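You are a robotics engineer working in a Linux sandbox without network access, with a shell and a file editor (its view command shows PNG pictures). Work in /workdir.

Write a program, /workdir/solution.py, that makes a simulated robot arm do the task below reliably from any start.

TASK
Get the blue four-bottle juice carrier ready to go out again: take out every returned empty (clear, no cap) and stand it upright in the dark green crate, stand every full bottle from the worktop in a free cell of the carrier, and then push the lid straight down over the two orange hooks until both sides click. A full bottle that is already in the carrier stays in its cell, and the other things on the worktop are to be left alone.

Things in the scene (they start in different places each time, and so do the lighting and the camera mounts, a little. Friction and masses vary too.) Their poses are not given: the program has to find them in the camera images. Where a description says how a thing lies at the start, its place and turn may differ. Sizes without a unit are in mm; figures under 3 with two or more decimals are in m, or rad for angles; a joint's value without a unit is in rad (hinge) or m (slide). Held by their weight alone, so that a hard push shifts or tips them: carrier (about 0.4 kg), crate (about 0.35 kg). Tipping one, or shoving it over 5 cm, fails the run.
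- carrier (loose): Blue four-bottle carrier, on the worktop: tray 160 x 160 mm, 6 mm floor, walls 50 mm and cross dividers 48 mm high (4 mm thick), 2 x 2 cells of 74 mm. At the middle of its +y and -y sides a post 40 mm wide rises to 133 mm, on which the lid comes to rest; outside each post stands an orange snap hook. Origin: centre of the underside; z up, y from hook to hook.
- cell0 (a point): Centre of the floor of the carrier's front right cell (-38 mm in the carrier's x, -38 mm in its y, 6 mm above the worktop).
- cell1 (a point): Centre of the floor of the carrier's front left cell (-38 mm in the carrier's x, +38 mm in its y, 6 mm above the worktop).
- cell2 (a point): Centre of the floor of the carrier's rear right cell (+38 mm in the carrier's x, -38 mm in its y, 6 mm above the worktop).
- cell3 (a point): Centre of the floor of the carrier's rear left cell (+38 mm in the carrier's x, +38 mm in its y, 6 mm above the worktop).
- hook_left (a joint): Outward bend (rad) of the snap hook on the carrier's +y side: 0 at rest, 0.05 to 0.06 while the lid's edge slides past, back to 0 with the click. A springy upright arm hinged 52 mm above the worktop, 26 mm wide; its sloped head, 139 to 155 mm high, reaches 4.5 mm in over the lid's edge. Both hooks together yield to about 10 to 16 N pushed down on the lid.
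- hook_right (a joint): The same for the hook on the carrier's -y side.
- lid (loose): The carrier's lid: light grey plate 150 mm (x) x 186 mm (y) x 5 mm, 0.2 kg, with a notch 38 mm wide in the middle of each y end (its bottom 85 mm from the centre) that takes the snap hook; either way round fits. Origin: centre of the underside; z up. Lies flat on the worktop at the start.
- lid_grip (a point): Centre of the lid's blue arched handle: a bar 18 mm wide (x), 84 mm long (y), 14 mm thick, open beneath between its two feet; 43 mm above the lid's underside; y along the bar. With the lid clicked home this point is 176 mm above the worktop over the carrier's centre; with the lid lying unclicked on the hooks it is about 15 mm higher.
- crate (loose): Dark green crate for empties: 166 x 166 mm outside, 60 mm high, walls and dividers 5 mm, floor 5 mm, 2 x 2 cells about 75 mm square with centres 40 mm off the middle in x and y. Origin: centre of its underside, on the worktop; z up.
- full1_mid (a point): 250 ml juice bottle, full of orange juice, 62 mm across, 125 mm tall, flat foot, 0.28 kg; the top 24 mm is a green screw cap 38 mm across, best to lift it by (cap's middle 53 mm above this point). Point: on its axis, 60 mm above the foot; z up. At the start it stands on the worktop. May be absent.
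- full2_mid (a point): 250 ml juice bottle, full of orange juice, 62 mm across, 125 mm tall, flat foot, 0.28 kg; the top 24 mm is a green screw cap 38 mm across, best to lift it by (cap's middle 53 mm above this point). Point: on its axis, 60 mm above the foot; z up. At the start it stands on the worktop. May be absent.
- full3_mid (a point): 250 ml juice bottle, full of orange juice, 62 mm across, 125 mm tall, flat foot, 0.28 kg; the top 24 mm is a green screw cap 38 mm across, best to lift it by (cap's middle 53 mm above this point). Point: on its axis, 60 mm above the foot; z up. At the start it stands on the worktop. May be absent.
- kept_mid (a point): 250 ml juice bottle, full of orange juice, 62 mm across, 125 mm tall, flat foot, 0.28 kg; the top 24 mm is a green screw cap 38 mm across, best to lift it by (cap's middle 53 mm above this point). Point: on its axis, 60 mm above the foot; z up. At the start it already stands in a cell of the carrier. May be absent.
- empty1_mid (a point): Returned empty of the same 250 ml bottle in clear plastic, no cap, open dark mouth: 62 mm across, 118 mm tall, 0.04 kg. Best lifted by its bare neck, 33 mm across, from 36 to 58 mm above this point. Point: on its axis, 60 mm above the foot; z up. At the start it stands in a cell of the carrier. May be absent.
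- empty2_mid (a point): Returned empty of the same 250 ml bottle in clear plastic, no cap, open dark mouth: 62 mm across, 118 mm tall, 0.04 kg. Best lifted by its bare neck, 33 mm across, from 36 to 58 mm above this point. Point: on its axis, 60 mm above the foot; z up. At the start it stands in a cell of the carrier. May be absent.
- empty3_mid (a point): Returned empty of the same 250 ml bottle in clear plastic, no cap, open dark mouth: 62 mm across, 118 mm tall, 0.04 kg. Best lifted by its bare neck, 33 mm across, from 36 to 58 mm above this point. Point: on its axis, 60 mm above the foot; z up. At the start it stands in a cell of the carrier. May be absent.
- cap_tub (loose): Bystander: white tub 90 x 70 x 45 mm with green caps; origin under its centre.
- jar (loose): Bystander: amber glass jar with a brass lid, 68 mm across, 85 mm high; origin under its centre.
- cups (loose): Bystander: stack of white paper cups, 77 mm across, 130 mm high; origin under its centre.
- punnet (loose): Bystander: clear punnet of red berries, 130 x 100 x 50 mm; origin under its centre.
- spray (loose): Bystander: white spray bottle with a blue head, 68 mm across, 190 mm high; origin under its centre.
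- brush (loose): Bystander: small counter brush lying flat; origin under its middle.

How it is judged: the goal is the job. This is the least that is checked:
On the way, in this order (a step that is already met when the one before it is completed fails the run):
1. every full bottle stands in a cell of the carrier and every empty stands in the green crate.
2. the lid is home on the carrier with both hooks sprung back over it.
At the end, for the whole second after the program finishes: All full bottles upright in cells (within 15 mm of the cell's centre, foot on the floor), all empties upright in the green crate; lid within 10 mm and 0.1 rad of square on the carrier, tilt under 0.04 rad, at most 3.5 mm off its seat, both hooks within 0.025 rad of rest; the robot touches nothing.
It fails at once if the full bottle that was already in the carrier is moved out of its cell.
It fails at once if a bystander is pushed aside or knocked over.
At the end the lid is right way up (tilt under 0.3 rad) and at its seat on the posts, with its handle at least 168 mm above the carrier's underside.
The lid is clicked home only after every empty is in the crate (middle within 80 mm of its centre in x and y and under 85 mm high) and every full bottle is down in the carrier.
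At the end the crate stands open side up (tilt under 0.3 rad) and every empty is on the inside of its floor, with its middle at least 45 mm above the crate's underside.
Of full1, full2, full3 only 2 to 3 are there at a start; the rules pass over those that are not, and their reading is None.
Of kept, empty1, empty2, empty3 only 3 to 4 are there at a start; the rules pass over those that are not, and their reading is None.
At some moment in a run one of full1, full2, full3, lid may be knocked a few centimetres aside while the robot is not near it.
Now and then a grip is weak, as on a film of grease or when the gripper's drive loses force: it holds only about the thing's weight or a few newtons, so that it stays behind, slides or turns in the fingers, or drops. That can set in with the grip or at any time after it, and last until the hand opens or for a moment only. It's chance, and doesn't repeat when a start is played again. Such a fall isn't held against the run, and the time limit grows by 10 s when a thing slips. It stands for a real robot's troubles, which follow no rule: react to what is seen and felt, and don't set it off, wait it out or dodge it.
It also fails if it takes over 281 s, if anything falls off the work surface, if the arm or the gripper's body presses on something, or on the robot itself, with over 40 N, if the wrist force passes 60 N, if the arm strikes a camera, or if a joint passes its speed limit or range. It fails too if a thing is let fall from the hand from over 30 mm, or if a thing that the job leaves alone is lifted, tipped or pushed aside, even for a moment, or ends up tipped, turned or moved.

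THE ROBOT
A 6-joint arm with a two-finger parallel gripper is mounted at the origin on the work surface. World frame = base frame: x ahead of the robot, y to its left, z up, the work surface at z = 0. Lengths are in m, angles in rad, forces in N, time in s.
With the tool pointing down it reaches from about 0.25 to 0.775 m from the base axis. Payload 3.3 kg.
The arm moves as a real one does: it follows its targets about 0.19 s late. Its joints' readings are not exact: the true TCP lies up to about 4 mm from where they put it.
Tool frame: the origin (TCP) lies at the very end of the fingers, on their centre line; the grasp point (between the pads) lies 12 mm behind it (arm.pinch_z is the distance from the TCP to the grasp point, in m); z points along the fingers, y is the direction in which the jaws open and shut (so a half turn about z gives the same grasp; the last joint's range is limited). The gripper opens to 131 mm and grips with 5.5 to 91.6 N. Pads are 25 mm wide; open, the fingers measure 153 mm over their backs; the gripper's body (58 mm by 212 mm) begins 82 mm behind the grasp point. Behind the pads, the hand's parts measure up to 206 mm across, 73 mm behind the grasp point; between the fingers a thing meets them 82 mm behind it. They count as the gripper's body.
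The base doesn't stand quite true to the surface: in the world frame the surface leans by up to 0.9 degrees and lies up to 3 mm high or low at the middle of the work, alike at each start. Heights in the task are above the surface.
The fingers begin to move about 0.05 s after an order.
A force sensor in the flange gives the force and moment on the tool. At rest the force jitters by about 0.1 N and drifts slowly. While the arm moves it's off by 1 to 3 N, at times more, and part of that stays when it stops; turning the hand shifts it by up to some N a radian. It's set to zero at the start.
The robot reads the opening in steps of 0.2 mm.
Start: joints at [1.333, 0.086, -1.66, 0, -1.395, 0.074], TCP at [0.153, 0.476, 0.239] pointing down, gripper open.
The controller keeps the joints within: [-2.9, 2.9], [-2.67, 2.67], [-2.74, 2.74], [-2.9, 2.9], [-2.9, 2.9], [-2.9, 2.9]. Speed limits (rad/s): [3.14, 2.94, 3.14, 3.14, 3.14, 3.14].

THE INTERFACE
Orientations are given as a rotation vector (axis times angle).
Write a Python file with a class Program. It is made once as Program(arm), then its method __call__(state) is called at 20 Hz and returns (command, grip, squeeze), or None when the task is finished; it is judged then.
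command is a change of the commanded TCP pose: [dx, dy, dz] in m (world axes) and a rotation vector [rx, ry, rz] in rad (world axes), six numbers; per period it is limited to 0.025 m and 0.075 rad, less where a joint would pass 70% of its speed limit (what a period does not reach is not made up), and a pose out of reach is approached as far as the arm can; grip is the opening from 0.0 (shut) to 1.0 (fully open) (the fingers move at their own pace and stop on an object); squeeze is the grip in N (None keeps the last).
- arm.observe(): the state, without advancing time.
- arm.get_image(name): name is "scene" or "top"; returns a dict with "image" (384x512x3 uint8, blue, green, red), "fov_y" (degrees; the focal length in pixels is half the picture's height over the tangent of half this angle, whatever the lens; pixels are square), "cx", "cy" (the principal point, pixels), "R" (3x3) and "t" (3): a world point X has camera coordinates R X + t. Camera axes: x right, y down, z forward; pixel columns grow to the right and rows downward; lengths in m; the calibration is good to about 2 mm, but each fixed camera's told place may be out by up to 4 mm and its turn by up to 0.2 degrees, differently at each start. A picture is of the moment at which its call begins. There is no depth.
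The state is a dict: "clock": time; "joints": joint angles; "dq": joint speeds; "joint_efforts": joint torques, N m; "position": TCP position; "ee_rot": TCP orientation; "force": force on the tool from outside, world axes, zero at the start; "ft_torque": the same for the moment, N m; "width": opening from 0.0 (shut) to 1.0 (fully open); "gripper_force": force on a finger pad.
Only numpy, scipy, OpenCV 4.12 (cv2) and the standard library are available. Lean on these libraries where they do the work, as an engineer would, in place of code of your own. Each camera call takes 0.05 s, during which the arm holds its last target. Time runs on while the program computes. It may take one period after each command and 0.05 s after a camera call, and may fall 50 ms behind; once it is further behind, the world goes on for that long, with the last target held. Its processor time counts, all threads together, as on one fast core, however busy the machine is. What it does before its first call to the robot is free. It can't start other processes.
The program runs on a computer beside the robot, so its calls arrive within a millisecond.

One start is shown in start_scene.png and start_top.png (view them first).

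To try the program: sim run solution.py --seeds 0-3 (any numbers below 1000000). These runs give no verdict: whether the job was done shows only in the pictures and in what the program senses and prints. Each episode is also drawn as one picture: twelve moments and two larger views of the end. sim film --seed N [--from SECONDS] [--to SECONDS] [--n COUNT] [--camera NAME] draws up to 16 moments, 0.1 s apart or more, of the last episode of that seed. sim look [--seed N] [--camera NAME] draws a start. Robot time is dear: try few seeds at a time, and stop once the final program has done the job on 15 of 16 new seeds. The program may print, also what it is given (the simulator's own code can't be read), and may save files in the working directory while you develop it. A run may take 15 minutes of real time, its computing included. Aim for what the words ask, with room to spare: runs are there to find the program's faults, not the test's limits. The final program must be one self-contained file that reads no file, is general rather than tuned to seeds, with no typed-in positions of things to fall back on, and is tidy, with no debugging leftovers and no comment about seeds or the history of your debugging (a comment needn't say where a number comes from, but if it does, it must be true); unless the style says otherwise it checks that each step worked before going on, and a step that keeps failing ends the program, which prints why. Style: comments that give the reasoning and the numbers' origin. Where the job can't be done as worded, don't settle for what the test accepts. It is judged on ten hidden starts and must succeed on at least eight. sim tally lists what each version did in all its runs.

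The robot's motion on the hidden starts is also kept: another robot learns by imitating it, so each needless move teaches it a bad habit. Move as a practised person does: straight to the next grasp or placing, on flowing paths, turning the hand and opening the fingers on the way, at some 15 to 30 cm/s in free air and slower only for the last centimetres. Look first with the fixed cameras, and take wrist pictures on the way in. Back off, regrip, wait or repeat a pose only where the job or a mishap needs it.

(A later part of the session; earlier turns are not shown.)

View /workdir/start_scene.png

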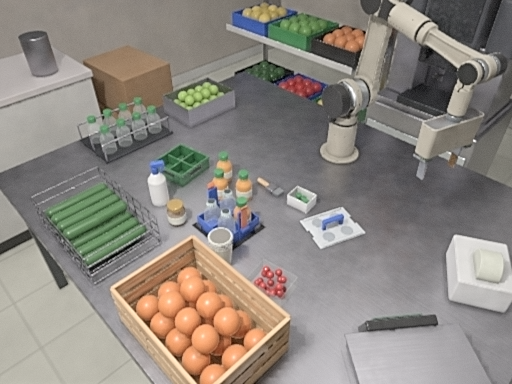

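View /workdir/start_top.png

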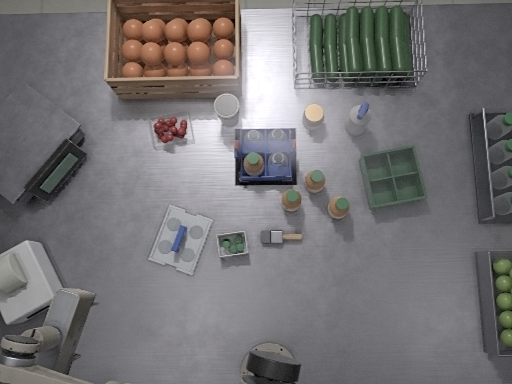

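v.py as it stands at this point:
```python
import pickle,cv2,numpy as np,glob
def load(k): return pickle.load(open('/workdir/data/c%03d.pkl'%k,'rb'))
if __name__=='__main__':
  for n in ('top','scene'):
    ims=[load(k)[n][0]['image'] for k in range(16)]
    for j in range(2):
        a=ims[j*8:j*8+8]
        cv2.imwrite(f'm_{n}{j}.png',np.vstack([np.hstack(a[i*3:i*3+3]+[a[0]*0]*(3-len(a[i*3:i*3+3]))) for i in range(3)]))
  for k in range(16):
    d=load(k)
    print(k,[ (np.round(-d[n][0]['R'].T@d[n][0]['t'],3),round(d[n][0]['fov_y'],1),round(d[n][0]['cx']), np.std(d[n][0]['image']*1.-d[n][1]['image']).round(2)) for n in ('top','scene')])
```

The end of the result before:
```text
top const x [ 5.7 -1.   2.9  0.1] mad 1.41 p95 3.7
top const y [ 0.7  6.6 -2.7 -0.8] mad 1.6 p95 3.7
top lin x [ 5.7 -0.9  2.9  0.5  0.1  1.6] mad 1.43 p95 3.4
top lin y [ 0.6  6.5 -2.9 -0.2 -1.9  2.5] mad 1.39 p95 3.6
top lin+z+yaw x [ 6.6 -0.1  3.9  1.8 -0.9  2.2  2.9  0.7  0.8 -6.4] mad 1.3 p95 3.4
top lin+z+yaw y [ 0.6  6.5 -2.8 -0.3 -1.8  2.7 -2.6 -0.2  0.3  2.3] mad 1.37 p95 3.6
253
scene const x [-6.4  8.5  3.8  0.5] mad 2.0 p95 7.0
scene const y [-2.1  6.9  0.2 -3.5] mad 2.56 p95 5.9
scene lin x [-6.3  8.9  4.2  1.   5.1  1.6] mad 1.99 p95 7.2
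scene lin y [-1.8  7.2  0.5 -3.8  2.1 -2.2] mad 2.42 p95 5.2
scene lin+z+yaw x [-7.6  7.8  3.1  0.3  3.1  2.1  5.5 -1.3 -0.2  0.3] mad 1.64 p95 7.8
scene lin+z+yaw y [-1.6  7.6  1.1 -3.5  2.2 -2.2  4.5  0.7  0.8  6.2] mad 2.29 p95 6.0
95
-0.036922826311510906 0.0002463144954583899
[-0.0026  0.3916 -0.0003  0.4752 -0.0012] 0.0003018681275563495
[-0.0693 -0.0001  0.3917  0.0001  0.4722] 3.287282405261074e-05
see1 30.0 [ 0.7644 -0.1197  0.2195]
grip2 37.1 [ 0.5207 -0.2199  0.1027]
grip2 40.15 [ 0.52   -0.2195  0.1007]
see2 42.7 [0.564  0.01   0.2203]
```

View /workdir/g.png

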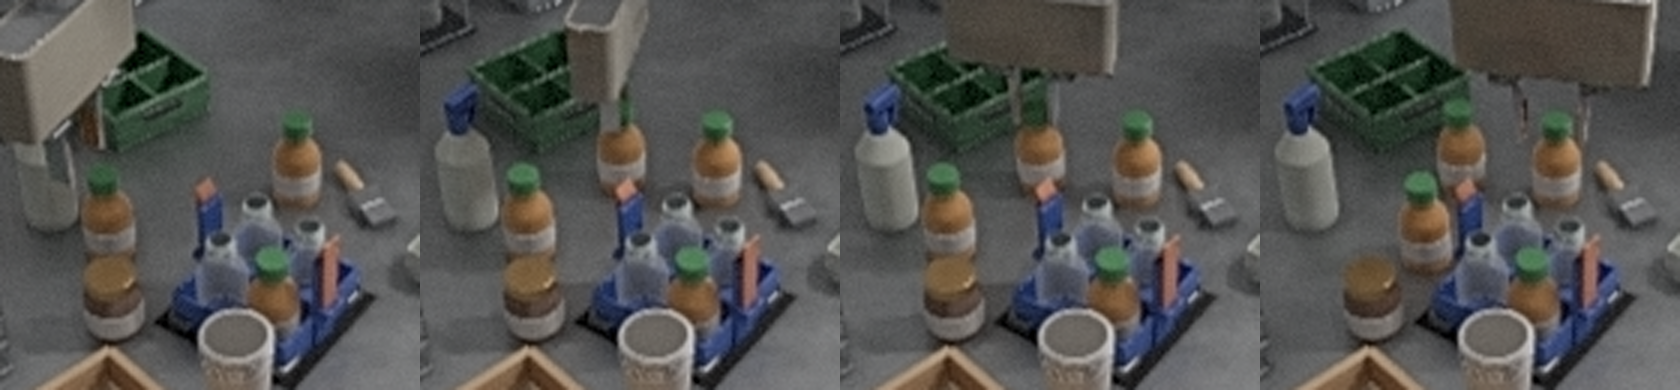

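```bash
cd /workdir; cat > solution.py <<'E'
"""Refill the juice carrier: empties to the crate, full bottles to the cells, lid clicked home.

Things are found by fitting their known outlines to the top camera's picture.  That camera's
told pose is out by more than a cell's 6 mm of play, so the hand is fitted too, in pictures
taken on the way, which ties what the camera sees to what the joints read.  The job is written
as generators that yield one command per period; whatever goes wrong raises a Mishap, after
which the arm clears the view, looks again and carries on from what it finds.

Lengths are in m, angles in rad, forces in N.  Sizes of things are those of the task sheet
unless a comment says otherwise.  A flat pose is (x, y, yaw).
"""
import math
from dataclasses import dataclass

import cv2
import numpy as np
from scipy.spatial.transform import Rotation

cv2.setNumThreads(1)

PERIOD = 0.05
FULL_OPENING = 0.131
UP = np.array([0.0, 0.0, 1.0])
QUADRANTS = np.array([[-1, -1], [-1, 1], [1, -1], [1, 1]])

# Arm geometry, fitted to logged joint and TCP readings; the wrist length is read off pictures.
UPPER_ARM, FOREARM, SIDE_OFFSET = 0.392, 0.473, 0.037
WRIST_LENGTH, SHOULDER_HEIGHT = 0.375, 0.306

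BOTTLE_RADIUS = 0.031
BOTTLE_GRIP = 0.104     # fingertips above the foot: pads on the cap or neck, 8 mm off the shoulder
LID_GRIP = 0.031        # fingertips above the lid's underside: grasp point mid-handle
LID_SEAT, HOOK_TOP = 0.133, 0.155
SPRAY_TOP = 0.190
CLUTTER_TOP = 0.131     # a bottle in a cell; only the hooks and the spray are taller
HEADROOM = 0.016

BOTTLE_OPENING = 0.060  # 11 mm each side of a cap, and still clear of the next cell's bottle
LID_OPENING = 0.070
# Contact with this arm is stiff (over 20 N/mm near the base) and it answers 0.2 s late, so the
# grip is the fuse: firm enough to carry, light enough to slide well below the 60 N limit.
EMPTY_SQUEEZE, FULL_SQUEEZE, LID_SQUEEZE = 10.0, 16.0, 24.0
TOUCH_FORCE = 7.0       # twice the force sensor's error in motion
SEAT_FORCE = 21.0       # more than the 16 N to which the hooks yield

CRUISE, ACCELERATION, TURN_RATE = 0.27, 0.8, 0.95
MAX_MISHAPS = 8


class Mishap(Exception):
    """A step did not go as planned; look again and go on from there."""


class Blocked(Mishap):
    """The hand, or what it holds, met something on the way down."""


class Moved(Mishap):
    """The thing being reached for is no longer where it was."""


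class GiveUp(Exception):
    """The job cannot be finished."""


# ---------------------------------------------------------------- geometry

def surface(xy):
    """Height of the worktop as the joints read it, from touching it with the fingertips."""
    return -0.0003 + 0.0047 * np.asarray(xy)[..., 1]


def at(xy, height):
    """The points at a height above the worktop."""
    xy = np.asarray(xy, float)[..., :2]
    return np.concatenate([xy, (surface(xy) + height)[..., None]], axis=-1)


def turn(yaw):
    c, s = np.cos(yaw), np.sin(yaw)
    return np.array([[c, -s], [s, c]])


def yawed(yaw):
    return Rotation.from_rotvec(yaw * UP).as_matrix()


def place(pose, local):
    return np.asarray(local) @ turn(pose[2]).T + pose[:2]


def dist(a, b):
    """Distance in plan."""
    return np.linalg.norm(np.asarray(a)[..., :2] - np.asarray(b)[..., :2], axis=-1)


def unit(v):
    return v / np.linalg.norm(v, axis=-1, keepdims=True)


def grid(*axes):
    return np.stack(np.meshgrid(*axes, indexing="ij"), axis=-1)


def half_turn(angle):
    """The smallest equivalent of an angle, for things that look alike turned half round."""
    return (angle + np.pi / 2) % np.pi - np.pi / 2


def hand_axes(yaw):
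    """The hand pointing down, its jaws opening along the given heading."""
    c, s = np.cos(yaw), np.sin(yaw)
    return np.array([[-s, c, 0.0], [c, s, 0.0], [0.0, 0.0, -1.0]])


def jaw_yaw(axes):
    return np.arctan2(axes[1, 1], axes[0, 1])


def arm_angles(wrist):
    """Base heading, upper arm's lean and elbow bend that put the wrist at these points."""
    reach = np.hypot(wrist[..., 0], wrist[..., 1])
    rise = wrist[..., 2] - SHOULDER_HEIGHT
    base = np.arctan2(wrist[..., 1], wrist[..., 0]) + SIDE_OFFSET / reach
    cosine = (reach ** 2 + rise ** 2 - UPPER_ARM ** 2 - FOREARM ** 2) / (2 * UPPER_ARM * FOREARM)
    bend = np.arccos(np.clip(cosine, -1, 1))
    lean = np.arctan2(reach, rise) - np.arctan2(FOREARM * np.sin(bend), UPPER_ARM + FOREARM * np.cos(bend))
    return np.stack([base, lean, bend], axis=-1)


def in_work_area(xy):
    """Roughly the arm's reach, short of the racks and boxes that line the worktop."""
    return xy[0] > 0.12 and 0.15 < np.hypot(*xy) < 0.87 and abs(xy[1]) < 0.61


# ---------------------------------------------------------------- pictures

class View:
    """One picture: its projection, and colour channels scaled so the worktop is grey 100."""

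    def __init__(self, shot, shift=(0.0, 0.0)):
        image = shot["image"]
        self.R, self.t = shot["R"], shot["t"]
        self.eye = -self.R.T @ self.t
        self.focal = image.shape[0] / 2 / np.tan(np.radians(shot["fov_y"]) / 2)
        self.centre = np.array([shot["cx"], shot["cy"]]) + shift
        worktop = at(grid(np.linspace(0.25, 0.75, 15), np.linspace(-0.5, 0.5, 30)), 0.0)
        grey = np.median(self.sample(image, worktop), axis=(0, 1))
        b, g, r = (channel * np.float32(100.0 / level) for channel, level in zip(cv2.split(image), grey))
        self.b, self.g = b, g
        self.luma = 0.114 * b + 0.587 * g + 0.299 * r
        self.warmth = r - b
        self.greenness = g - (r + b) / 2  # near zero for grey and for juice alike
        # Hues as a share of the light; the cameras smear colour over about 1.3 pixels.
        light = cv2.GaussianBlur(self.luma, (0, 0), 1.3) + 15
        self.green = (g - np.maximum(r, b)) / light
        self.blue = (b - np.maximum(r, g)) / light
        self.orange = np.minimum(r - g, (r - b) / 2) / light

    def project(self, points):
        q = points @ self.R.T + self.t
        return self.centre + self.focal * q[..., :2] / q[..., 2:]

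    def rays(self, pixels):
        uv = (np.asarray(pixels) - self.centre) / self.focal
        return np.concatenate([uv, np.ones_like(uv[..., :1])], axis=-1) @ self.R

    def lift(self, pixels, height):
        """Plan position of what is seen at these pixels, given its height."""
        ray = self.rays(pixels)
        xy = np.zeros_like(ray[..., :2])
        for _ in range(2):
            xy = self.eye[:2] + ray[..., :2] * ((surface(xy) + height - self.eye[2]) / ray[..., 2])[..., None]
        return xy

    @staticmethod
    def read(channel, pixels):
        flat = pixels.astype(np.float32).reshape(-1, pixels.shape[-2], 2)
        values = cv2.remap(channel, flat, None, cv2.INTER_LINEAR, borderMode=cv2.BORDER_REPLICATE)
        return values.reshape(pixels.shape[:-1] + channel.shape[2:])

    def sample(self, channel, points):
        return self.read(channel, self.project(points))

    def blobs(self, mask, height, least, most=np.inf):
        """Plan positions of the pixels of each patch in the work area, largest first."""
        _, labels, stats, _ = cv2.connectedComponentsWithStats(mask.astype(np.uint8))
        found = []
        for label, (x, y, w, h, area) in enumerate(stats):
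            if label and least <= area <= most:
                xy = self.lift(np.argwhere(labels[y:y + h, x:x + w] == label)[:, ::-1] + [x, y], height)
                if in_work_area(xy.mean(axis=0)):
                    found.append(xy)
        return sorted(found, key=len, reverse=True)

    def arm_mask(self, tcp, axes, with_hand=True):
        """Pixels the arm hides.  Its parts are boxes sized from pictures, with a little to spare."""
        wrist = tcp - axes[:, 2] * WRIST_LENGTH
        base, lean, _ = arm_angles(wrist)
        plane = yawed(base)
        elbow = plane @ [UPPER_ARM * np.sin(lean), -SIDE_OFFSET, SHOULDER_HEIGHT + UPPER_ARM * np.cos(lean)]

        def box(origin, frame, *sides):
            return origin + grid(*sides).reshape(-1, 3) @ frame.T

        link = (-0.02, 0.02), (0.04, 0.09), (-0.03, 0.04)
        housing = (-0.02, 0.02), (0.0, 0.11), (-0.04, 0.05)
        parts = [box(tcp, axes, (-0.032, 0.032), (-0.032, 0.032), (-0.21, -0.34)),
                 box(wrist, plane, (-0.045, 0.045), (-0.015, 0.17), (-0.045, 0.045)),
                 np.vstack([box(wrist, plane, *link), box(elbow, plane, *link)]),
                 np.vstack([box(0.6 * wrist + 0.4 * elbow, plane, *housing), box(elbow, plane, *housing)]),
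                 box(elbow, plane, (-0.07, 0.07), (0.0, 0.22), (-0.06, 0.06))]
        if with_hand:
            parts += [box(tcp, axes, (-0.036, 0.036), (-0.113, 0.113), (-0.085, -0.21)),
                      box(tcp, axes, (-0.02, 0.02), (-0.05, 0.05), (0.0, -0.09))]
        mask = np.zeros(self.luma.shape, np.uint8)
        for part in parts:
            cv2.fillConvexPoly(mask, cv2.convexHull(self.project(part).round().astype(np.int32)), 255)
        return mask

    def clear(self, mask, xy, height, radius):
        """Whether a level disc is wholly outside the mask."""
        return not self.sample(mask, at(xy + circle(radius, 0.0)[:, :2], height)).any()


# An outline has one row per sample: x, y, z and the outward normal's x, y, in the thing's frame.
# An edge set lists (outline, channel, sign, contrast): going outward the channel steps up (1),
# down (-1) or either way (0), and a step of that contrast earns half marks.

def rectangle(half_x, half_y, height, centre=(0, 0), corner=0.004, step=0.006):
    rows = []
    for side in (-1, 1):
        rows += [(side * half_x, y, height, side, 0) for y in spread(half_y - corner, step)]
        rows += [(x, side * half_y, height, 0, side) for x in spread(half_x - corner, step)]
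    return np.array(rows) + [*centre, 0, 0, 0]


def spread(half, step):
    return np.linspace(-half, half, int(2 * half / step) + 2)


def circle(radius, height, centre=(0, 0), count=24):
    angle = np.arange(count) * 2 * np.pi / count
    normal = np.c_[np.cos(angle), np.sin(angle)]
    return np.c_[centre + radius * normal, np.full(count, height), normal]


def cell_rims(pitch, half, height):
    return np.vstack([rectangle(half, half, height, q * pitch) for q in QUADRANTS])


def notched_plate():
    plate = rectangle(0.075, 0.093, 0.005)
    plate[np.abs(plate[:, 0]) < 0.019, 1] *= 0.085 / 0.093
    return plate


def hand_outline(inset, height):
    """The hand's 58 x 212 mm shell with its rounded corners; the short ends count double."""
    half, radius = np.array([0.029, 0.106]) - inset, 0.012 - inset
    sides = rectangle(*half, height, corner=radius, step=0.004)
    corners = [circle(radius, height, q * (half - radius), 16) for q in QUADRANTS]
    return np.vstack([sides, sides[sides[:, 3] == 0]]
                     + [c[(c[:, 3:] * q > 0.1).all(axis=1)] for c, q in zip(corners, QUADRANTS)])


# Measured in pictures: the black mat fixed under the carrier, the lid's four grey discs, the
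# dark mouth of an empty, and the heights above the TCP of the hand's shell and grey top.
CARRIER_EDGES = [(cell_rims(0.039, 0.037, 0.049), "b", 1, 15),
                 (rectangle(0.080, 0.080, 0.050), "b", -1, 15),
                 (rectangle(0.095, 0.0995, 0.001, step=0.003), "luma", 1, 30)]
CRATE_EDGES = [(cell_rims(0.04025, 0.03775, 0.060), "g", 1, 10),
               (rectangle(0.083, 0.083, 0.060), "greenness", -1, 5)]
LID_EDGES = [(notched_plate(), "luma", 0, 15),
             (np.vstack([circle(0.021, 0.005, q * 0.038) for q in QUADRANTS]), "luma", 1, 5),
             (rectangle(0.009, 0.042, 0.047, corner=0.002, step=0.003), "warmth", 1, 15)]
MOUTH_EDGES = [(circle(0.0125, 0.118), "luma", 1, 15)]
HAND_TOP, HAND_SHELL, HAND_SHELL_BOTTOM = hand_outline(0.0035, 0.206), hand_outline(0.0, 0.205), 0.1045

# Edge scores (0 to 1) that lie between what the real things and what look-alikes reach.
TRAY_SCORE, LID_SCORE, MOUTH_SCORE = 0.18, 0.30, 0.45


def edge_scores(view, edges, origin, axes, moves):
    """How well the edges match the picture after each small move (shift, rotation vector)."""
    per_pixel, half_step = 6, 3
    total, count = 0.0, 0
    for outline, channel, sign, contrast in edges:
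        arm = outline[:, :3] @ axes.T
        outward = outline[:, 3:] @ axes[:, :2].T
        pixels = view.project(origin + arm)
        slopes = (view.project((origin + arm)[:, None] + 1e-4 * np.eye(3)) - pixels[:, None]) / 1e-4
        across = unit(np.einsum("ni,nij->nj", np.cross(axes[:, 2], outward), slopes)[:, ::-1] * [1, -1])
        gain = np.einsum("nij,nj->ni", slopes, across)
        facing = np.sign(np.sum(gain * outward, axis=1, keepdims=True))
        across, gain = across * facing, gain * facing
        shifts = moves @ (np.c_[gain, np.cross(arm, gain)].T * per_pixel)
        reach = int(np.abs(shifts).max()) + half_step + 1
        offsets = np.arange(-reach, reach + 1) / per_pixel
        profile = view.read(getattr(view, channel), pixels[:, None] + across[:, None] * offsets[:, None])
        step = profile[:, 2 * half_step:] - profile[:, :-2 * half_step]
        step = step * sign if sign else np.abs(step)
        response = step / (np.abs(step) + contrast)
        index = (shifts + (reach - half_step + 0.5)).astype(np.intp) + np.arange(len(outline)) * response.shape[1]
        total = total + response.ravel()[index].sum(axis=1)
        count += len(outline)
    return total / count


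def flat_moves(span, yaw_span=0.0, count=11):
    shifts = np.linspace(-span, span, count)
    yaws = np.linspace(-yaw_span, yaw_span, 7) if yaw_span else [0.0]
    return grid(shifts, shifts, [0.0], [0.0], [0.0], yaws).reshape(-1, 6)


def fit(view, edges, pose, span, yaw_span=0.0, height=0.0, rounds=3):
    """Best flat pose near the given one, by ever finer grids, and its score."""
    pose = np.array(pose, float)
    for _ in range(rounds):
        moves = flat_moves(span, yaw_span)
        scores = edge_scores(view, edges, at(pose, height), yawed(pose[2]), moves)
        pose += moves[scores.argmax(), [0, 1, 5]]
        span, yaw_span = span / 3, yaw_span / 3
    return pose, scores.max()


def best(fits, least):
    """The pose of the highest-scoring fit, if that is good enough."""
    pose, score = max(fits, key=lambda found: found[1], default=(None, 0.0))
    return pose if score > least else None


def find_tray(view, colour, edges):
    fits = []
    for patch in view.blobs(colour > 0.08, 0.045, 600)[:2]:
        centre = cv2.minAreaRect(patch.astype(np.float32))[0]
        rough = [fit(view, edges, [*centre, yaw], 0.018, 0.09, rounds=1) for yaw in np.radians(np.arange(-40, 41, 10))]
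        fits.append(fit(view, edges, best(rough, -1.0), 0.006, 0.04))
    return best(fits, TRAY_SCORE)


def find_carrier(view):
    pose = find_tray(view, view.blue, CARRIER_EDGES)
    if pose is not None:  # the tray is square; the orange hooks tell which way it stands
        heads = np.array([[0.0, 0.087], [0.0, -0.087]])
        orange = [view.sample(view.orange, at(place(pose, heads @ turn(a)), 0.148)).min() for a in (0, np.pi / 2)]
        pose[2] += np.pi / 2 * np.argmax(orange)
    return pose


def blue_bars(view, height):
    """Flat poses of the small blue patches (the lid's handle, the spray's head), y along each."""
    poses = []
    for patch in view.blobs(view.blue > 0.1, height, 50, 600):
        across = np.linalg.eigh(np.cov(patch.T))[1][:, 0]
        poses.append(np.array([*patch.mean(axis=0), np.arctan2(across[1], across[0])]))
    return poses


def find_lid(view):
    """Pose of the lid, if it lies flat on the worktop."""
    return best([fit(view, LID_EDGES, bar, 0.012, 0.12) for bar in blue_bars(view, 0.04)], LID_SCORE)


def find_caps(view):
    """Plan positions of the upright full bottles, taken to stand on the worktop."""
    height = 0.116  # between the cap's middle and its brighter top face
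    caps = []
    for patch in view.blobs(view.green > 0.08, height, 45, 260):
        square = patch.mean(axis=0) + grid(*[np.linspace(-0.03, 0.03, 31)] * 2)
        green = view.sample(view.greenness, at(square, height))
        weight = np.clip(green / np.percentile(green, 90) * 2.5 - 0.75, 0, 1)
        xy = np.average(square.reshape(-1, 2), axis=0, weights=weight.ravel())
        # Juice all round the near side tells a bottle from the loose caps in the tub.
        if np.mean(view.sample(view.orange, at(xy + circle(0.024, 0.0)[:, :2], 0.085)) > 0.06) > 0.3:
            caps.append(xy)
    return caps


def find_mouth(view, xy, floor):
    """Plan position of an upright empty near xy, by its dark mouth in a pale ring."""
    pose = best([fit(view, MOUTH_EDGES, [*xy, 0.0], 0.010, height=floor)], MOUTH_SCORE)
    return None if pose is None else pose[:2]


class HandEye:
    """Where the top camera sees things, less where the joints would read them.

    Modelled as a shift, a roll and a change of scale, fitted to sightings of the hand.
    """

    # The camera may be out by 4 mm and 0.2 degrees at 1.5 m, the TCP by 4 mm.
    PRIOR = np.diag(1 / np.array([0.005, 0.005, 0.002, 0.002]) ** 2)

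    def __init__(self):
        self.sightings = []
        self.error = np.zeros(4)

    @staticmethod
    def effect(xy):
        return np.array([[1.0, 0.0, -xy[1], xy[0] - 0.5], [0.0, 1.0, xy[0] - 0.5, xy[1]]])

    def offset(self, point):
        return np.r_[self.effect(point) @ self.error, 0.0]

    def to_arm(self, point):
        return point - self.offset(point)

    def to_camera(self, point):
        return point + self.offset(point)

    def sight(self, view, tcp, axes):
        frame = yawed(jaw_yaw(axes) - np.pi / 2)
        shell = HAND_SHELL.copy()
        # On the side facing the camera the silhouette is the shell's lower edge.
        facing = np.sum(shell[:, 3:] * ((view.eye - tcp) @ frame - shell[:, :3])[:, :2], axis=1) > 0
        shell[facing, 2] = HAND_SHELL_BOTTOM
        hidden = view.arm_mask(tcp, axes, with_hand=False)
        top, shell = (o[view.sample(hidden, tcp + o[:, :3] @ frame.T) == 0] for o in (HAND_TOP, shell))
        if min(len(top), len(shell)) < 30:
            return
        # The shell is beige, the top and most of the background grey; brightness can step either way.
        edges = [(top, "warmth", 1, 4), (shell, "warmth", -1, 4), (top, "luma", 0, 15), (shell, "luma", 0, 15)]
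        moves = flat_moves(0.016, count=33)
        scores = edge_scores(view, edges, tcp, frame, moves)
        # The spread of the near-best shifts says in which direction this sighting is sure.
        weights = np.exp((scores - scores.max()) / 0.012)
        shift = np.average(moves[:, :2], axis=0, weights=weights)
        cover = np.cov(moves[:, :2].T, aweights=weights, ddof=0) + np.eye(2) * 0.001 ** 2
        self.sightings.append((self.effect(tcp), shift, np.linalg.inv(cover)))
        effects, shifts, trust = (np.array(column) for column in zip(*self.sightings))
        weights = np.ones(len(shifts))
        for _ in range(4):  # reweighted least squares, so that a false sighting counts for little
            gain = np.einsum("n,nia,nij->naj", weights, effects, trust)
            self.error = np.linalg.solve(self.PRIOR + np.einsum("naj,njb->ab", gain, effects),
                                         np.einsum("naj,nj->a", gain, shifts))
            misses = shifts - effects @ self.error
            weights = 1 / (1 + np.einsum("ni,nij,nj->n", misses, trust, misses) / 4)


# ---------------------------------------------------------------- what is where

@dataclass(eq=False)
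class Tray:
    pose: np.ndarray
    edges: list
    pitch: float
    floor: float
    rim: float

    @property
    def cells(self):
        return place(self.pose, QUADRANTS * self.pitch)


@dataclass(eq=False)
class Bottle:
    full: bool
    xy: np.ndarray
    tray: Tray = None
    cell: int = None

    @property
    def floor(self):
        return self.tray.floor if self.tray else 0.0

    @property
    def name(self):
        return "full bottle" if self.full else "empty"


@dataclass(eq=False)
class Lid:
    origin: np.ndarray
    axes: np.ndarray

    @classmethod
    def flat(cls, pose, height=0.0):
        return cls(at(pose, height), yawed(pose[2]))

    @property
    def xy(self):
        return self.origin[:2]

    @property
    def yaw(self):
        return np.arctan2(self.axes[1, 0], self.axes[0, 0])

    @property
    def height(self):
        return self.origin[2] - surface(self.xy)

    @property
    def tilt(self):
        return np.arccos(min(self.axes[2, 2], 1.0))


def fit_in_space(views, edges, origin, axes, span, swing):
    """Refine a pose in all six freedoms against several pictures, by ever narrower sampling."""
    draws = np.random.default_rng(0).normal(size=(600, 6))
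    for shrink in 0.7 ** np.arange(7):
        moves = draws * np.repeat([span, swing], 3) * shrink
        scores = sum(edge_scores(view, edges, origin, axes, moves) for view in views) / len(views)
        move = moves[np.argsort(scores)[-12:]].mean(axis=0)
        origin, axes = origin + move[:3], Rotation.from_rotvec(move[3:]).as_matrix() @ axes
    return (origin, axes), scores.max()


def find_raised_lid(top, scene):
    """The lid wherever it rests: the top camera gives a line of sight, the other the height."""
    fits = []
    for bar in blue_bars(top, 0.04):
        pixel = top.project(at(bar, 0.04))
        tries = []
        for height in np.arange(0.0, 0.17, 0.008):
            pose, score = fit(top, LID_EDGES, [*top.lift(pixel, height + 0.04), bar[2]], 0.008, 0.1, height, rounds=1)
            tries.append((Lid.flat(pose, height), score + fit(scene, LID_EDGES, pose, 0.004, 0.0, height, rounds=1)[1]))
        lid = best(tries, -1.0)
        fits.append(fit_in_space([top, scene], LID_EDGES, lid.origin, lid.axes, 0.003, 0.06))
    pose = best(fits, 0.25)
    return None if pose is None else Lid(*pose)


class World:
    """The things on the worktop, in the top camera's coordinates."""

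    def __init__(self, top, scene):
        carrier, crate, lid = find_carrier(top), find_tray(top, top.green, CRATE_EDGES), find_lid(top)
        for name, pose in (("carrier", carrier), ("crate", crate), ("lid", lid)):
            if pose is None:
                raise GiveUp(f"cannot find the {name}")
        self.carrier = Tray(carrier, CARRIER_EDGES, 0.0385, 0.006, 0.050)
        self.crate = Tray(crate, CRATE_EDGES, 0.040, 0.005, 0.060)
        self.lid = Lid.flat(lid)
        self.sprays = [top.lift(top.project(at(bar, 0.04)), SPRAY_TOP - 0.015) for bar in blue_bars(top, 0.04)
                       if min(dist(bar, lid), dist(bar, carrier)) > 0.1]
        self.bottles = self.upright_bottles(top)
        self.stock = {full: self.count(full) for full in (True, False)}
        # Pixel shift that makes the scene camera agree with the top one.
        self.scene_shift = np.median([scene.project(at(fit(scene, edges, pose, 0.025)[0], 0.0)) - scene.project(at(pose, 0.0))
                                      for edges, pose in ((CARRIER_EDGES, carrier), (CRATE_EDGES, crate), (LID_EDGES, lid))], axis=0)

    @property
    def trays(self):
        return self.carrier, self.crate

    def count(self, full):
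        return sum(bottle.full == full for bottle in self.bottles)

    def home(self, bottle):
        return self.carrier if bottle.full else self.crate

    def free_cells(self, tray):
        return set(range(4)) - {bottle.cell for bottle in self.bottles if bottle.tray is tray}

    def upright_bottles(self, top):
        bottles = [Bottle(True, xy) for xy in find_caps(top)]
        for tray in self.trays:
            for cell, centre in enumerate(tray.cells):
                capped = [bottle for bottle in bottles if dist(bottle.xy, centre) < 0.014]
                if capped:
                    xy = top.lift(top.project(at(capped[0].xy, 0.116)), 0.116 + tray.floor)
                    capped[0].xy, capped[0].tray, capped[0].cell = xy, tray, cell
                elif (xy := find_mouth(top, centre, tray.floor)) is not None:
                    bottles.append(Bottle(False, xy, tray, cell))
        return bottles

    def survey(self, top, scene):
        """Find everything anew after a mishap."""
        for tray in self.trays:
            pose, score = fit(top, tray.edges, tray.pose, 0.02, 0.1, rounds=4)
            if score > TRAY_SCORE:
                tray.pose = pose
        self.bottles = self.upright_bottles(top)
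        pose = find_lid(top)
        self.lid = Lid.flat(pose) if pose is not None else find_raised_lid(top, scene)

    def track(self, top, hidden):
        """Follow the loose bottles and the lid; returns those that are out of sight."""
        unseen, caps = [], find_caps(top)
        caps = [xy for xy in caps if top.clear(hidden, xy, 0.116, 0.03)]
        fulls = [bottle for bottle in self.bottles if bottle.full]
        newcomers = [xy for xy in caps if all(dist(xy, bottle.xy) > 0.012 for bottle in fulls)]
        for bottle in fulls:
            near = [xy for xy in caps if dist(xy, bottle.xy) <= 0.012]
            if near and not bottle.tray:
                bottle.xy = near[0]
            elif not near:
                knocked = [xy for xy in newcomers if dist(xy, bottle.xy) < 0.11 and not bottle.tray]
                if top.clear(hidden, bottle.xy, 0.116 + bottle.floor, 0.035):
                    if not knocked:
                        raise Mishap("a full bottle is not where it should be")
                    bottle.xy = knocked[0]
                else:
                    unseen.append(bottle)
        if self.lid.height < 0.003 and top.clear(hidden, self.lid.xy, 0.04, 0.07):
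            pose, score = fit(top, LID_EDGES, [*self.lid.xy, self.lid.yaw], 0.003, 0.02, rounds=2)
            pose = pose if score > LID_SCORE else find_lid(top)
            if pose is not None:
                self.lid.origin, self.lid.axes = at(pose, 0.0), yawed(pose[2])
                return unseen
        return unseen + [self.lid]

    def tall_things(self):
        """Discs (x, y, radius, top) round the hooks with their posts, and the spray."""
        posts = place(self.carrier.pose, grid([-0.012, 0.0, 0.012], [-0.084, 0.084]).reshape(-1, 2))
        return np.array([(*xy, 0.009, HOOK_TOP) for xy in posts] + [(*xy, 0.045, SPRAY_TOP) for xy in self.sprays])

    def skyline(self, xy, radius):
        """Height to stay above at each point, for a thing of this radius."""
        discs = self.tall_things()
        near = dist(xy[:, None], discs) < discs[:, 2] + radius + 0.01
        return np.where(near, discs[:, 3], CLUTTER_TOP).max(axis=1) + HEADROOM

    def crowding(self, xy, yaw, bottle):
        """By how much the open fingers and the hand lack a comfortable gap when at a bottle's top."""
        others = [(*other.xy, 0.021, CLUTTER_TOP) for other in self.bottles if other is not bottle]
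        discs = np.vstack([self.tall_things(), *others])
        local = np.abs((discs[:, :2] - xy) @ turn(yaw))
        reach = np.where(discs[:, 3:] > BOTTLE_GRIP + 0.075, [0.106, 0.029], [BOTTLE_OPENING / 2 + 0.011, 0.0125])
        gaps = np.linalg.norm(np.maximum(local - reach, 0), axis=1) - discs[:, 2]
        return max(0.014 - gaps.min(), 0.0)

    def next_transfer(self, start):
        """First (bottle, cell) of the order of work with the shortest way round, ending at the lid."""
        cells = {tray: [tuple(xy) for xy in tray.cells] for tray in self.trays}

        def search(here, todo, free):
            if not todo:
                return math.dist(here, self.lid.xy), None
            options = [(math.inf, None)]
            for bottle in todo:
                tray, xy = self.home(bottle), tuple(bottle.xy)
                ways = [(math.dist(xy, cells[tray][cell]), cell) for owner, cell in free if owner is tray]
                if ways:
                    way, cell = min(ways)
                    rest, _ = search(cells[tray][cell], [other for other in todo if other is not bottle],
                                     free - {(tray, cell)} | {(bottle.tray, bottle.cell)})
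                    options.append((math.dist(here, xy) + way + rest, (bottle, cell)))
            return min(options, key=lambda option: option[0])

        todo = [bottle for bottle in self.bottles if bottle.tray is not self.home(bottle)]
        free = {(tray, cell) for tray in self.trays for cell in self.free_cells(tray)}
        length, transfer = search(tuple(start[:2]), todo, free)
        if length == math.inf:
            raise GiveUp("there are more bottles than free cells")
        return transfer

    def lid_is_home(self):
        """Seated, rather than lying 15 mm higher on the hooks or clicked on one side (0.09 rad)."""
        lid, pose = self.lid, self.carrier.pose
        return (dist(lid.xy, pose) < 0.009 and abs(half_turn(lid.yaw - pose[2])) < 0.08
                and lid.height < LID_SEAT + 0.005 and lid.tilt < 0.045)


# ---------------------------------------------------------------- paths

def line(start, goal):
    return np.linspace(start, goal, int(np.linalg.norm(goal - start) / 0.002) + 2)


def arch(start, goal, floor):
    """Up, over and down in one curve, as low as floor(xy) allows once 4 mm away from either end."""
    length = dist(start, goal)
    run, rise = min(length / 2, 0.08), 0.05
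    along = np.linspace(0, 1, 200)
    xy = start[:2] + along[:, None] * (goal - start)[:2]
    from_end = np.minimum(along, 1 - along) * length
    need = np.where(from_end > 0.004, floor(xy), 0.0)
    sag = rise * (1 - np.sqrt(np.minimum(from_end / max(run, 1e-6), 1))) ** 2  # of the corners below
    top = np.max(need + sag * (need > np.where(along < 0.5, start[2], goal[2])))
    corners = [np.r_[end[:2], max(top, end[2])] for end in (start, goal)]
    t = np.linspace(0, 1, 50)[:, None]
    halves = []
    for end, corner, other in zip((start, goal), corners, corners[::-1]):
        foot = corner - UP * min(rise, corner[2] - end[2])
        head = corner + (other - corner) * run / max(length, 1e-6)
        halves.append(np.vstack([line(end, foot), (1 - t) ** 2 * foot + 2 * t * (1 - t) * corner + t ** 2 * head]))
    return np.vstack([halves[0], line(halves[0][-1], halves[1][-1]), halves[1][::-1]])


class Path:
    """A curve timed for speed, acceleration and joint limits; the hand turns on its way across."""

    def __init__(self, points, axes, goal_axes, slow=(0.0, CRUISE)):
        swing = Rotation.from_matrix(goal_axes @ axes.T).as_rotvec()
        angle = np.linalg.norm(swing)
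        steps = np.linalg.norm(np.diff(points, axis=0), axis=1)
        across = np.r_[0, np.cumsum(dist(points[1:], points[:-1]))]
        share = across / across[-1] if across[-1] > 0.02 else np.linspace(0, 1, len(points))
        share = share * share * (3 - 2 * share)
        # One measure of progress for both: at cruising speed the hand turns at TURN_RATE.
        progress = np.r_[0, np.cumsum(np.hypot(steps, np.diff(share) * angle * CRUISE / TURN_RATE) + 1e-9)]
        s = np.linspace(0, progress[-1], int(progress[-1] / 0.002) + 5)
        ds = s[1]
        self.points = np.stack([np.interp(s, progress, column) for column in points.T], axis=1)
        self.frames = Rotation.from_rotvec(np.interp(s, progress, share)[:, None] * swing).as_matrix() @ axes
        curvature = np.linalg.norm(np.gradient(np.gradient(self.points, ds, axis=0), ds, axis=0), axis=1)
        joint_rates = np.abs(np.gradient(arm_angles(self.points - self.frames[:, :, 2] * WRIST_LENGTH), ds, axis=0)).max(axis=1)
        speed = np.minimum.reduce([np.where(s > s[-1] - slow[0], slow[1], CRUISE),
                                   np.sqrt(1.0 / (curvature + 1e-6)),  # 1 m/s^2 sideways
                                   1.2 / (joint_rates + 1e-6)])        # rad/s, so no step is cut short
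        speed[[0, -1]] = 0.0
        ramp = 2 * ACCELERATION * s
        speed = np.sqrt(np.maximum(np.minimum(np.minimum.accumulate(speed ** 2 - ramp) + ramp,
                                              np.minimum.accumulate((speed ** 2 + ramp)[::-1])[::-1] - ramp), 0))
        self.times = np.r_[0, np.cumsum(2 * ds / (speed[1:] + speed[:-1]))]
        self.duration = self.times[-1] + 0.15

    def pose(self, time):
        """Averaged over 0.15 s: a jerk makes the joints lag unequally and the TCP swerve by 4 mm."""
        index = np.interp(time - np.linspace(0, 0.15, 7), self.times, np.arange(len(self.times))).mean()
        low = min(int(index), len(self.points) - 2)
        blend = np.array([low + 1 - index, index - low])
        axes = Rotation.from_matrix(np.tensordot(blend, self.frames[low:low + 2], 1)).as_matrix()
        return blend @ self.points[low:low + 2], axes


# ---------------------------------------------------------------- the job

class Program:
    def __init__(self, arm):
        self.arm = arm
        self.steps = self.run()
        self.hand_eye = HandEye()
        self.world = None
        self.state = None
        self.forces = []
        self.target = self.axes = None  # the commanded pose
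        self.opening, self.squeeze = FULL_OPENING, EMPTY_SQUEEZE
        self.held_width = None

    def __call__(self, state):
        self.state = state
        self.forces = self.forces[-15:] + [state["force"]]
        return next(self.steps, None)

    def run(self):
        self.target = np.array(self.state["position"])
        self.axes = Rotation.from_rotvec(self.state["ee_rot"]).as_matrix()
        try:
            self.world = World(self.top_view(), View(self.arm.get_image("scene")))
            yield from self.work()
            print("done: bottles exchanged and lid seen home")
        except GiveUp as reason:
            print("giving up:", reason)

    def work(self):
        world = self.world
        for _ in range(MAX_MISHAPS):
            try:
                while transfer := world.next_transfer(self.target):
                    yield from self.move_bottle(*transfer)
                yield from self.close_carrier()
                yield from self.look_again()
                if not world.lid_is_home():
                    print("the lid has not clicked home")
            except Moved as mishap:
                print(f"{self.state['clock']:.1f} s: {mishap}")
                yield from self.hold(3)
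            except Mishap as mishap:
                print(f"{self.state['clock']:.1f} s: {mishap}")
                yield from self.look_again()
            if world.lid_is_home():
                return
        raise GiveUp("too many mishaps")

    # ---- steps of the job

    def move_bottle(self, bottle, cell):
        world = self.world
        tray = world.home(bottle)
        spot = tray.cells[cell]
        # A bottle gripped off centre stays off centre.  If the hand does not turn while carrying
        # it, the camera's error at the pick and at the cell cancels.
        yaw = self.roomy_yaw(bottle, bottle.xy, spot)
        yield from self.reach(bottle, lambda: at(bottle.xy, bottle.floor + BOTTLE_GRIP), hand_axes(yaw), BOTTLE_OPENING)
        yield from self.grip(bottle.name, 0.038 if bottle.full else 0.033, FULL_SQUEEZE if bottle.full else EMPTY_SQUEEZE)
        goal = at(spot, tray.floor + BOTTLE_GRIP + 0.001)
        try:
            yield from self.carry(goal, hand_axes(self.roomy_yaw(bottle, spot)), BOTTLE_RADIUS, BOTTLE_GRIP,
                                  slow=(tray.rim - tray.floor + 0.004, 0.07))
        except Blocked:
            # A bottle that slid in the fingers meets the floor early, but by less than its cap's height.
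            if self.state["position"][2] > goal[2] + 0.024:
                yield from self.set_down(BOTTLE_RADIUS, BOTTLE_GRIP, BOTTLE_OPENING)
                raise Mishap(f"the {bottle.name} caught on the cell's rim")
        yield from self.release(BOTTLE_OPENING)
        bottle.xy, bottle.tray, bottle.cell = spot, tray, cell

    def close_carrier(self):
        lid, carrier = self.world.lid, self.world.carrier
        now = jaw_yaw(self.axes)
        yaws = [now + half_turn(lid.yaw - now) + turns * np.pi for turns in (-1, 0, 1)]
        yaw = min((yaw for yaw in yaws if self.wrist_allows(lid.xy, yaw)
                   and self.wrist_allows(carrier.pose, yaw + half_turn(carrier.pose[2] - yaw))), key=lambda yaw: abs(yaw - now))
        axes = lid.axes @ yawed(-lid.yaw) @ hand_axes(yaw)
        yield from self.reach(lid, lambda: lid.origin + lid.axes[:, 2] * LID_GRIP, axes, LID_OPENING)
        yield from self.grip("lid", 0.018, LID_SQUEEZE)
        seat = at(carrier.pose, LID_SEAT + LID_GRIP)
        try:
            yield from self.carry(seat + 0.002 * UP, hand_axes(yaw + half_turn(carrier.pose[2] - yaw)), 0.12, LID_GRIP,
                                  slow=(HOOK_TOP - LID_SEAT + 0.002, 0.03), limit=SEAT_FORCE)
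            # The posts are a hard stop: creep, so that the arm's lag adds only some 10 N.
            yield from self.follow(Path(line(self.target, self.target - 0.005 * UP), self.axes, self.axes, (1.0, 0.004)),
                                   limit=SEAT_FORCE, rest=self.rest)
        except Blocked:
            if self.state["position"][2] > seat[2] + 0.005:
                yield from self.set_down(0.12, LID_GRIP, LID_OPENING)
                raise Mishap("the lid caught on a hook")
        yield from self.release(LID_OPENING)

    def set_down(self, radius, hang, opening):
        raise GiveUp("set_down")
        yield

    def look_again(self):
        """Move the arm out of the cameras' way and take stock."""
        world = self.world
        self.held_width = None
        self.opening = max(self.opening, BOTTLE_OPENING)
        top = self.top_view()
        points = np.vstack([at(b.xy, 0.12) for b in world.bottles] + [at(tray.cells, 0.12) for tray in world.trays]
                           + [world.lid.origin, at(self.target + circle(0.07, 0.0)[:, :3], 0.05)])
        lookouts = []
        for bearing in np.linspace(-1.0, 1.0, 9):
            spot = np.r_[turn(bearing) @ [0.27, 0.0], 0.22]
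            yaw = jaw_yaw(self.axes)
            axes = hand_axes(yaw + half_turn(bearing - np.pi / 2 - yaw))
            hidden = np.count_nonzero(top.sample(top.arm_mask(spot, axes), points))
            lookouts.append((hidden + dist(spot, self.target), spot, axes))
        _, spot, axes = min(lookouts, key=lambda lookout: lookout[0])
        yield from self.follow(self.over(spot, axes, 0.05, 0.0))
        yield from self.settle(0.01)
        world.survey(self.top_view(), self.scene_view())
        for full, name in ((True, "full bottle"), (False, "empty")):
            if world.count(full) < world.stock[full] and not (world.lid and world.lid.height > 0.1):
                raise GiveUp(f"cannot find a dropped {name}")
        if world.lid is None:
            raise GiveUp("cannot find the lid")

    # ---- choices

    @staticmethod
    def wrist_allows(xy, yaw):
        """The last joint reads bearing - yaw - 90 degrees, and ends at 2.9 rad."""
        return abs(np.arctan2(xy[1], xy[0]) - yaw - np.pi / 2) < 2.7

    def roomy_yaw(self, bottle, *spots):
        """The least turn of the hand that leaves room for it at these spots, the first foremost."""
        now = jaw_yaw(self.axes)

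        def cost(yaw):
            crowding = sum(self.world.crowding(xy, yaw, bottle) / (1 + 2 * k) for k, xy in enumerate(spots))
            return abs(yaw - now) + 300 * crowding + 10 * sum(not self.wrist_allows(xy, yaw) for xy in spots)

        return min(now + np.linspace(-1.6, 1.6, 33), key=cost)

    # ---- pictures

    def top_view(self):
        """A picture from above, which also serves as a sighting of the hand."""
        state = self.arm.observe()
        view = View(self.arm.get_image("top"))
        tcp, axes = state["position"], Rotation.from_rotvec(state["ee_rot"]).as_matrix()
        if axes[2, 2] < -0.999 and in_work_area(tcp[:2]):
            self.hand_eye.sight(view, tcp, axes)
        view.hidden = view.arm_mask(self.hand_eye.to_camera(tcp), axes)
        return view

    def scene_view(self):
        return View(self.arm.get_image("scene"), self.world.scene_shift)

    # ---- moves

    def reach(self, thing, grasp, axes, opening):
        """Go to the grasp of a thing with open fingers, watching on the way that it stays put."""
        planned = grasp()

        def watch():
            top = self.top_view()
            self.world.track(top, top.hidden)
            if dist(grasp(), planned) > 0.012:
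                raise Moved("the thing to pick up has been moved")

        self.opening = opening
        path = self.over(self.hand_eye.to_arm(planned), axes, 0.05, 0.0, slow=(0.02, 0.09))
        yield from self.follow(path, aim=lambda: self.hand_eye.to_arm(grasp()), watch=watch, limit=TOUCH_FORCE)
        yield from self.settle(0.003)

    def carry(self, goal, axes, radius, hang, slow, limit=TOUCH_FORCE):
        path = self.over(self.hand_eye.to_arm(goal), axes, radius, hang, slow)
        yield from self.follow(path, limit=limit)
        yield from self.settle(0.0012, limit)

    def over(self, goal, axes, radius, hang, slow=(0.0, CRUISE)):
        """Path to a goal for something of this radius that hangs so far below the fingertips."""
        points = arch(self.target, goal, lambda xy: surface(xy) + self.world.skyline(xy, radius) + hang)
        points[:, :2] *= np.maximum(0.26 / np.hypot(*points[:, :2].T), 1.0)[:, None]  # round the base
        return Path(points, self.axes, axes, slow)

    def follow(self, path, aim=None, watch=None, limit=None, rest=None):
        """Run a path, bending its end towards aim() and stopping at an upward force over limit."""
        time, next_look, bend = 0.0, 0.3, np.zeros(3)
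        self.rest = rest
        looked = False
        while time < path.duration:
            # A picture takes a period with the target held, so the steps on both sides are longer.
            look = watch is not None and next_look <= time < path.duration - 0.55
            time += PERIOD * (1.5 if look or looked else 1.0)
            point, axes = path.pose(time)
            if aim:
                bend += np.clip(aim() - path.points[-1] - bend, -0.0015, 0.0015)
            yield from self.step(point + bend, axes)
            if limit and dist(point, path.points[-1]) < 0.006:
                yield from self.feel(limit)
            looked = look
            if look:
                watch()
                next_look = time + 0.25

    def feel(self, limit):
        """Stop at an upward force.  The sensor's zero wanders, so it is taken from just before."""
        if self.rest is None:
            self.rest = np.median(self.forces, axis=0)
        if self.state["force"][2] - self.rest[2] > limit:
            yield from self.step(np.r_[self.target[:2], self.state["position"][2]], self.axes)
            raise Blocked("met something on the way down")

    def settle(self, tolerance, limit=None):
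        for _ in range(12):
            if np.linalg.norm(self.state["position"] - self.target) < tolerance:
                break
            yield from self.hold(1)
            if limit:
                yield from self.feel(limit)

    def grip(self, name, width, squeeze):
        self.opening, self.squeeze = 0.0, squeeze
        yield from self.hold(1)
        self.top_view()
        for _ in range(15):
            before = self.width
            yield from self.hold(1)
            if abs(self.width - before) < 0.0005 and (self.state["gripper_force"] > 2.0 or self.width < 0.005):
                break
        if abs(self.width - width) > 0.006:
            raise Mishap(f"missed the {name}")
        self.held_width = width

    def release(self, opening):
        self.held_width, self.opening = None, opening
        yield from self.hold(1)
        self.top_view()
        for _ in range(10):
            if self.width > opening - 0.012:
                break
            yield from self.hold(1)

    def hold(self, periods):
        for _ in range(periods):
            yield from self.step(self.target, self.axes)

    def step(self, point, axes):
        """One period: command a pose, and check that what is carried is still there."""
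        change = np.r_[point - self.target, Rotation.from_matrix(axes @ self.axes.T).as_rotvec()]
        self.target, self.axes = point, axes
        yield change, self.opening / FULL_OPENING, self.squeeze
        if self.held_width and self.width < self.held_width - 0.005:
            raise Mishap("it slipped out of the fingers")

    @property
    def width(self):
        return self.state["width"] * FULL_OPENING
E
cat > harness.txt <<'E'

# ---- development harness
import pickle as _pk, time as _tm
_Base = Program
class _Arm:
    def __init__(s, arm): s.a=arm; s.pics=[]; s.pinch_z=arm.pinch_z
    def observe(s): return s.a.observe()
    def get_image(s, n):
        st=s.a.observe(); c=s.a.get_image(n); s.pics.append((n,st,c)); return c
class Program(_Base):
    def __init__(s, arm):
        super().__init__(_Arm(arm)); s.log=[]; s.saved=0
    def __call__(s, st):
        t=_tm.process_time()
        try:
            _hook(s, st)
            r=super().__call__(st)
            if r is not None: r=_post(s,st,r)
        except Exception:
            import traceback; print(traceback.format_exc()); r=None
        s.log.append((st,s.target.copy(),s.opening,s.held_width,_tm.process_time()-t,s.hand_eye.error.copy()))
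        if r is None or (np.linalg.norm(st['force'])>45 and not s.saved):
            s.saved=1
            if r is None:
                for n in ('top','scene'): s.arm.get_image(n)
                w=s.world
                if w and w.lid: print('lid',((w.lid.xy-w.carrier.pose[:2])@turn(w.carrier.pose[2])*1e3).round(1),'h %.1f tilt %.3f yaw %.3f'%(w.lid.height*1e3,w.lid.tilt,half_turn(w.lid.yaw-w.carrier.pose[2])),'stock',w.stock,'eye',(s.hand_eye.error*1e3).round(1),len(s.hand_eye.sightings))
            _pk.dump((s.log,s.arm.pics),open('/workdir/logs/@TAG.pkl','wb'))
        return r
def _hook(s,st): pass
def _post(s,st,r): return r
E
cat > go.sh <<'E'
#!/bin/bash
# go.sh seed [extra-file] [tag]
s=$1; tag=${3:-s$s}; mkdir -p logs dev
(cat solution.py; sed s/@TAG/$tag/ harness.txt; [ -n "$2" ] && cat $2) > dev/d_$tag.py
sim run dev/d_$tag.py --seeds $s > logs/$tag.txt 2>&1; grep -v '^1 run' logs/$tag.txt
E
chmod +x go.sh
cat > t10.py <<'E'
from solution import *
from v import load
import time
np.set_printoptions(precision=3,suppress=True,linewidth=200)
for k in range(16):
    d=load(k); t=time.time(); top=View(d['top'][0]); w=World(top,View(d['scene'][0])); t1=time.time(); tr=w.next_transfer(np.array([.15,.47])); t2=time.time()
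    w.track(top,np.zeros((384,512),'u1')); t3=time.time()
    print(k,'%.2f %.3f %.3f'%(t1-t,t2-t1,t3-t2),w.stock,[(int(b.full),b.cell) for b in w.bottles],w.sprays,w.scene_shift,w.carrier.pose,round(fit(top,CARRIER_EDGES,w.carrier.pose,.001)[1],2),round(fit(top,LID_EDGES,[*w.lid.xy,w.lid.yaw],.001)[1],2), World(View(d['top'][1]),View(d['scene'][1])).carrier.pose-w.carrier.pose)
E
python3 t10.py
```

```text
0 0.22 0.000 0.008 {True: 3, False: 2} [(1, None), (1, None), (1, 2), (0, 0), (0, 3)] [array([ 0.707, -0.286])] [ 1.845 -1.787] [ 0.561  0.136 -0.246] 0.4 0.48 [ 0.    -0.     0.001]
1 0.20 0.003 0.012 {True: 4, False: 3} [(1, None), (1, 3), (1, None), (1, None), (0, 0), (0, 1), (0, 2)] [array([ 0.693, -0.294])] [-2.373  0.71 ] [0.616 0.033 0.227] 0.3 0.61 [-0. -0.  0.]
2 0.21 0.005 0.010 {True: 3, False: 3} [(1, None), (1, None), (1, None), (0, 0), (0, 1), (0, 3)] [array([ 0.707, -0.3  ])] [2.022 0.45 ] [ 0.581  0.018 -0.206] 0.38 0.54 [-0.  0.  0.]
3 0.24 0.001 0.010 {True: 4, False: 2} [(1, None), (1, None), (1, None), (1, 0), (0, 2), (0, 3)] [array([ 0.712, -0.306])] [0.077 0.696] [0.566 0.011 0.034] 0.44 0.46 [-0.    -0.    -0.004]
4 0.23 0.000 0.010 {True: 3, False: 2} [(1, None), (1, None), (1, 1), (0, 0), (0, 3)] [array([ 0.727, -0.35 ])] [-0.596  0.79 ] [ 0.634 -0.015 -0.215] 0.35 0.52 [ 0. -0.  0.]
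5 0.19 0.000 0.009 {True: 3, False: 2} [(1, None), (1, None), (1, 0), (0, 2), (0, 3)] [array([ 0.675, -0.353])] [-1.013 -0.06 ] [ 0.579 -0.075 -0.11 ] 0.34 0.59 [ 0.    -0.    -0.001]
6 0.27 0.001 0.010 {True: 4, False: 2} [(1, None), (1, 2), (1, None), (1, None), (0, 0), (0, 1)] [array([ 0.74 , -0.307])] [-0.758  1.311] [ 0.559  0.051 -0.064] 0.36 0.51 [ 0.    -0.    -0.004]
7 0.26 0.006 0.009 {True: 3, False: 3} [(1, None), (1, None), (1, None), (0, 0), (0, 2), (0, 3)] [array([ 0.718, -0.352])] [1.078 0.192] [ 0.475  0.108 -0.134] 0.51 0.58 [0. 0. 0.]
8 0.20 0.000 0.010 {True: 3, False: 2} [(1, None), (1, None), (1, 0), (0, 1), (0, 3)] [array([ 0.706, -0.345])] [-0.496  0.791] [ 0.671 -0.019  0.143] 0.33 0.57 [ 0.    -0.    -0.003]
9 0.21 0.002 0.011 {True: 4, False: 3} [(1, None), (1, None), (1, None), (1, 1), (0, 0), (0, 2), (0, 3)] [array([ 0.738, -0.306])] [1.732 0.473] [0.656 0.041 0.14 ] 0.3 0.55 [ 0.     0.    -0.001]
10 0.19 0.001 0.009 {True: 3, False: 3} [(1, None), (1, 1), (1, None), (0, 0), (0, 2), (0, 3)] [array([ 0.701, -0.31 ])] [-0.215  1.136] [ 0.493  0.079 -0.179] 0.38 0.57 [-0. -0.  0.]
11 0.19 0.001 0.009 {True: 4, False: 2} [(1, None), (1, None), (1, None), (1, 0), (0, 2), (0, 3)] [array([ 0.685, -0.286])] [-1.307  0.544] [ 0.572  0.065 -0.233] 0.36 0.53 [ 0.    -0.    -0.003]
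12 0.23 0.002 0.011 {True: 4, False: 3} [(1, None), (1, None), (1, None), (1, 3), (0, 0), (0, 1), (0, 2)] [array([ 0.676, -0.326])] [-1.101  0.539] [ 0.622  0.146 -0.161] 0.32 0.46 [ 0.     0.    -0.003]
13 0.21 0.001 0.009 {True: 3, False: 3} [(1, None), (1, None), (1, 2), (0, 0), (0, 1), (0, 3)] [array([ 0.671, -0.332]), array([0.63 , 0.011])] [ 0.535 -0.536] [ 0.6    0.093 -0.119] 0.37 0.45 [-0. -0.  0.]
14 0.19 0.002 0.010 {True: 4, False: 3} [(1, None), (1, None), (1, 2), (1, None), (0, 0), (0, 1), (0, 3)] [array([ 0.676, -0.306])] [-0.681  1.352] [0.568 0.092 0.179] 0.39 0.5 [ 0. -0.  0.]
15 0.17 0.002 0.010 {True: 4, False: 3} [(1, None), (1, 3), (1, None), (1, None), (0, 0), (0, 1), (0, 2)] [] [-0.423  1.004] [ 0.525  0.152 -0.227] 0.36 0.43 [0. 0. 0.]
```

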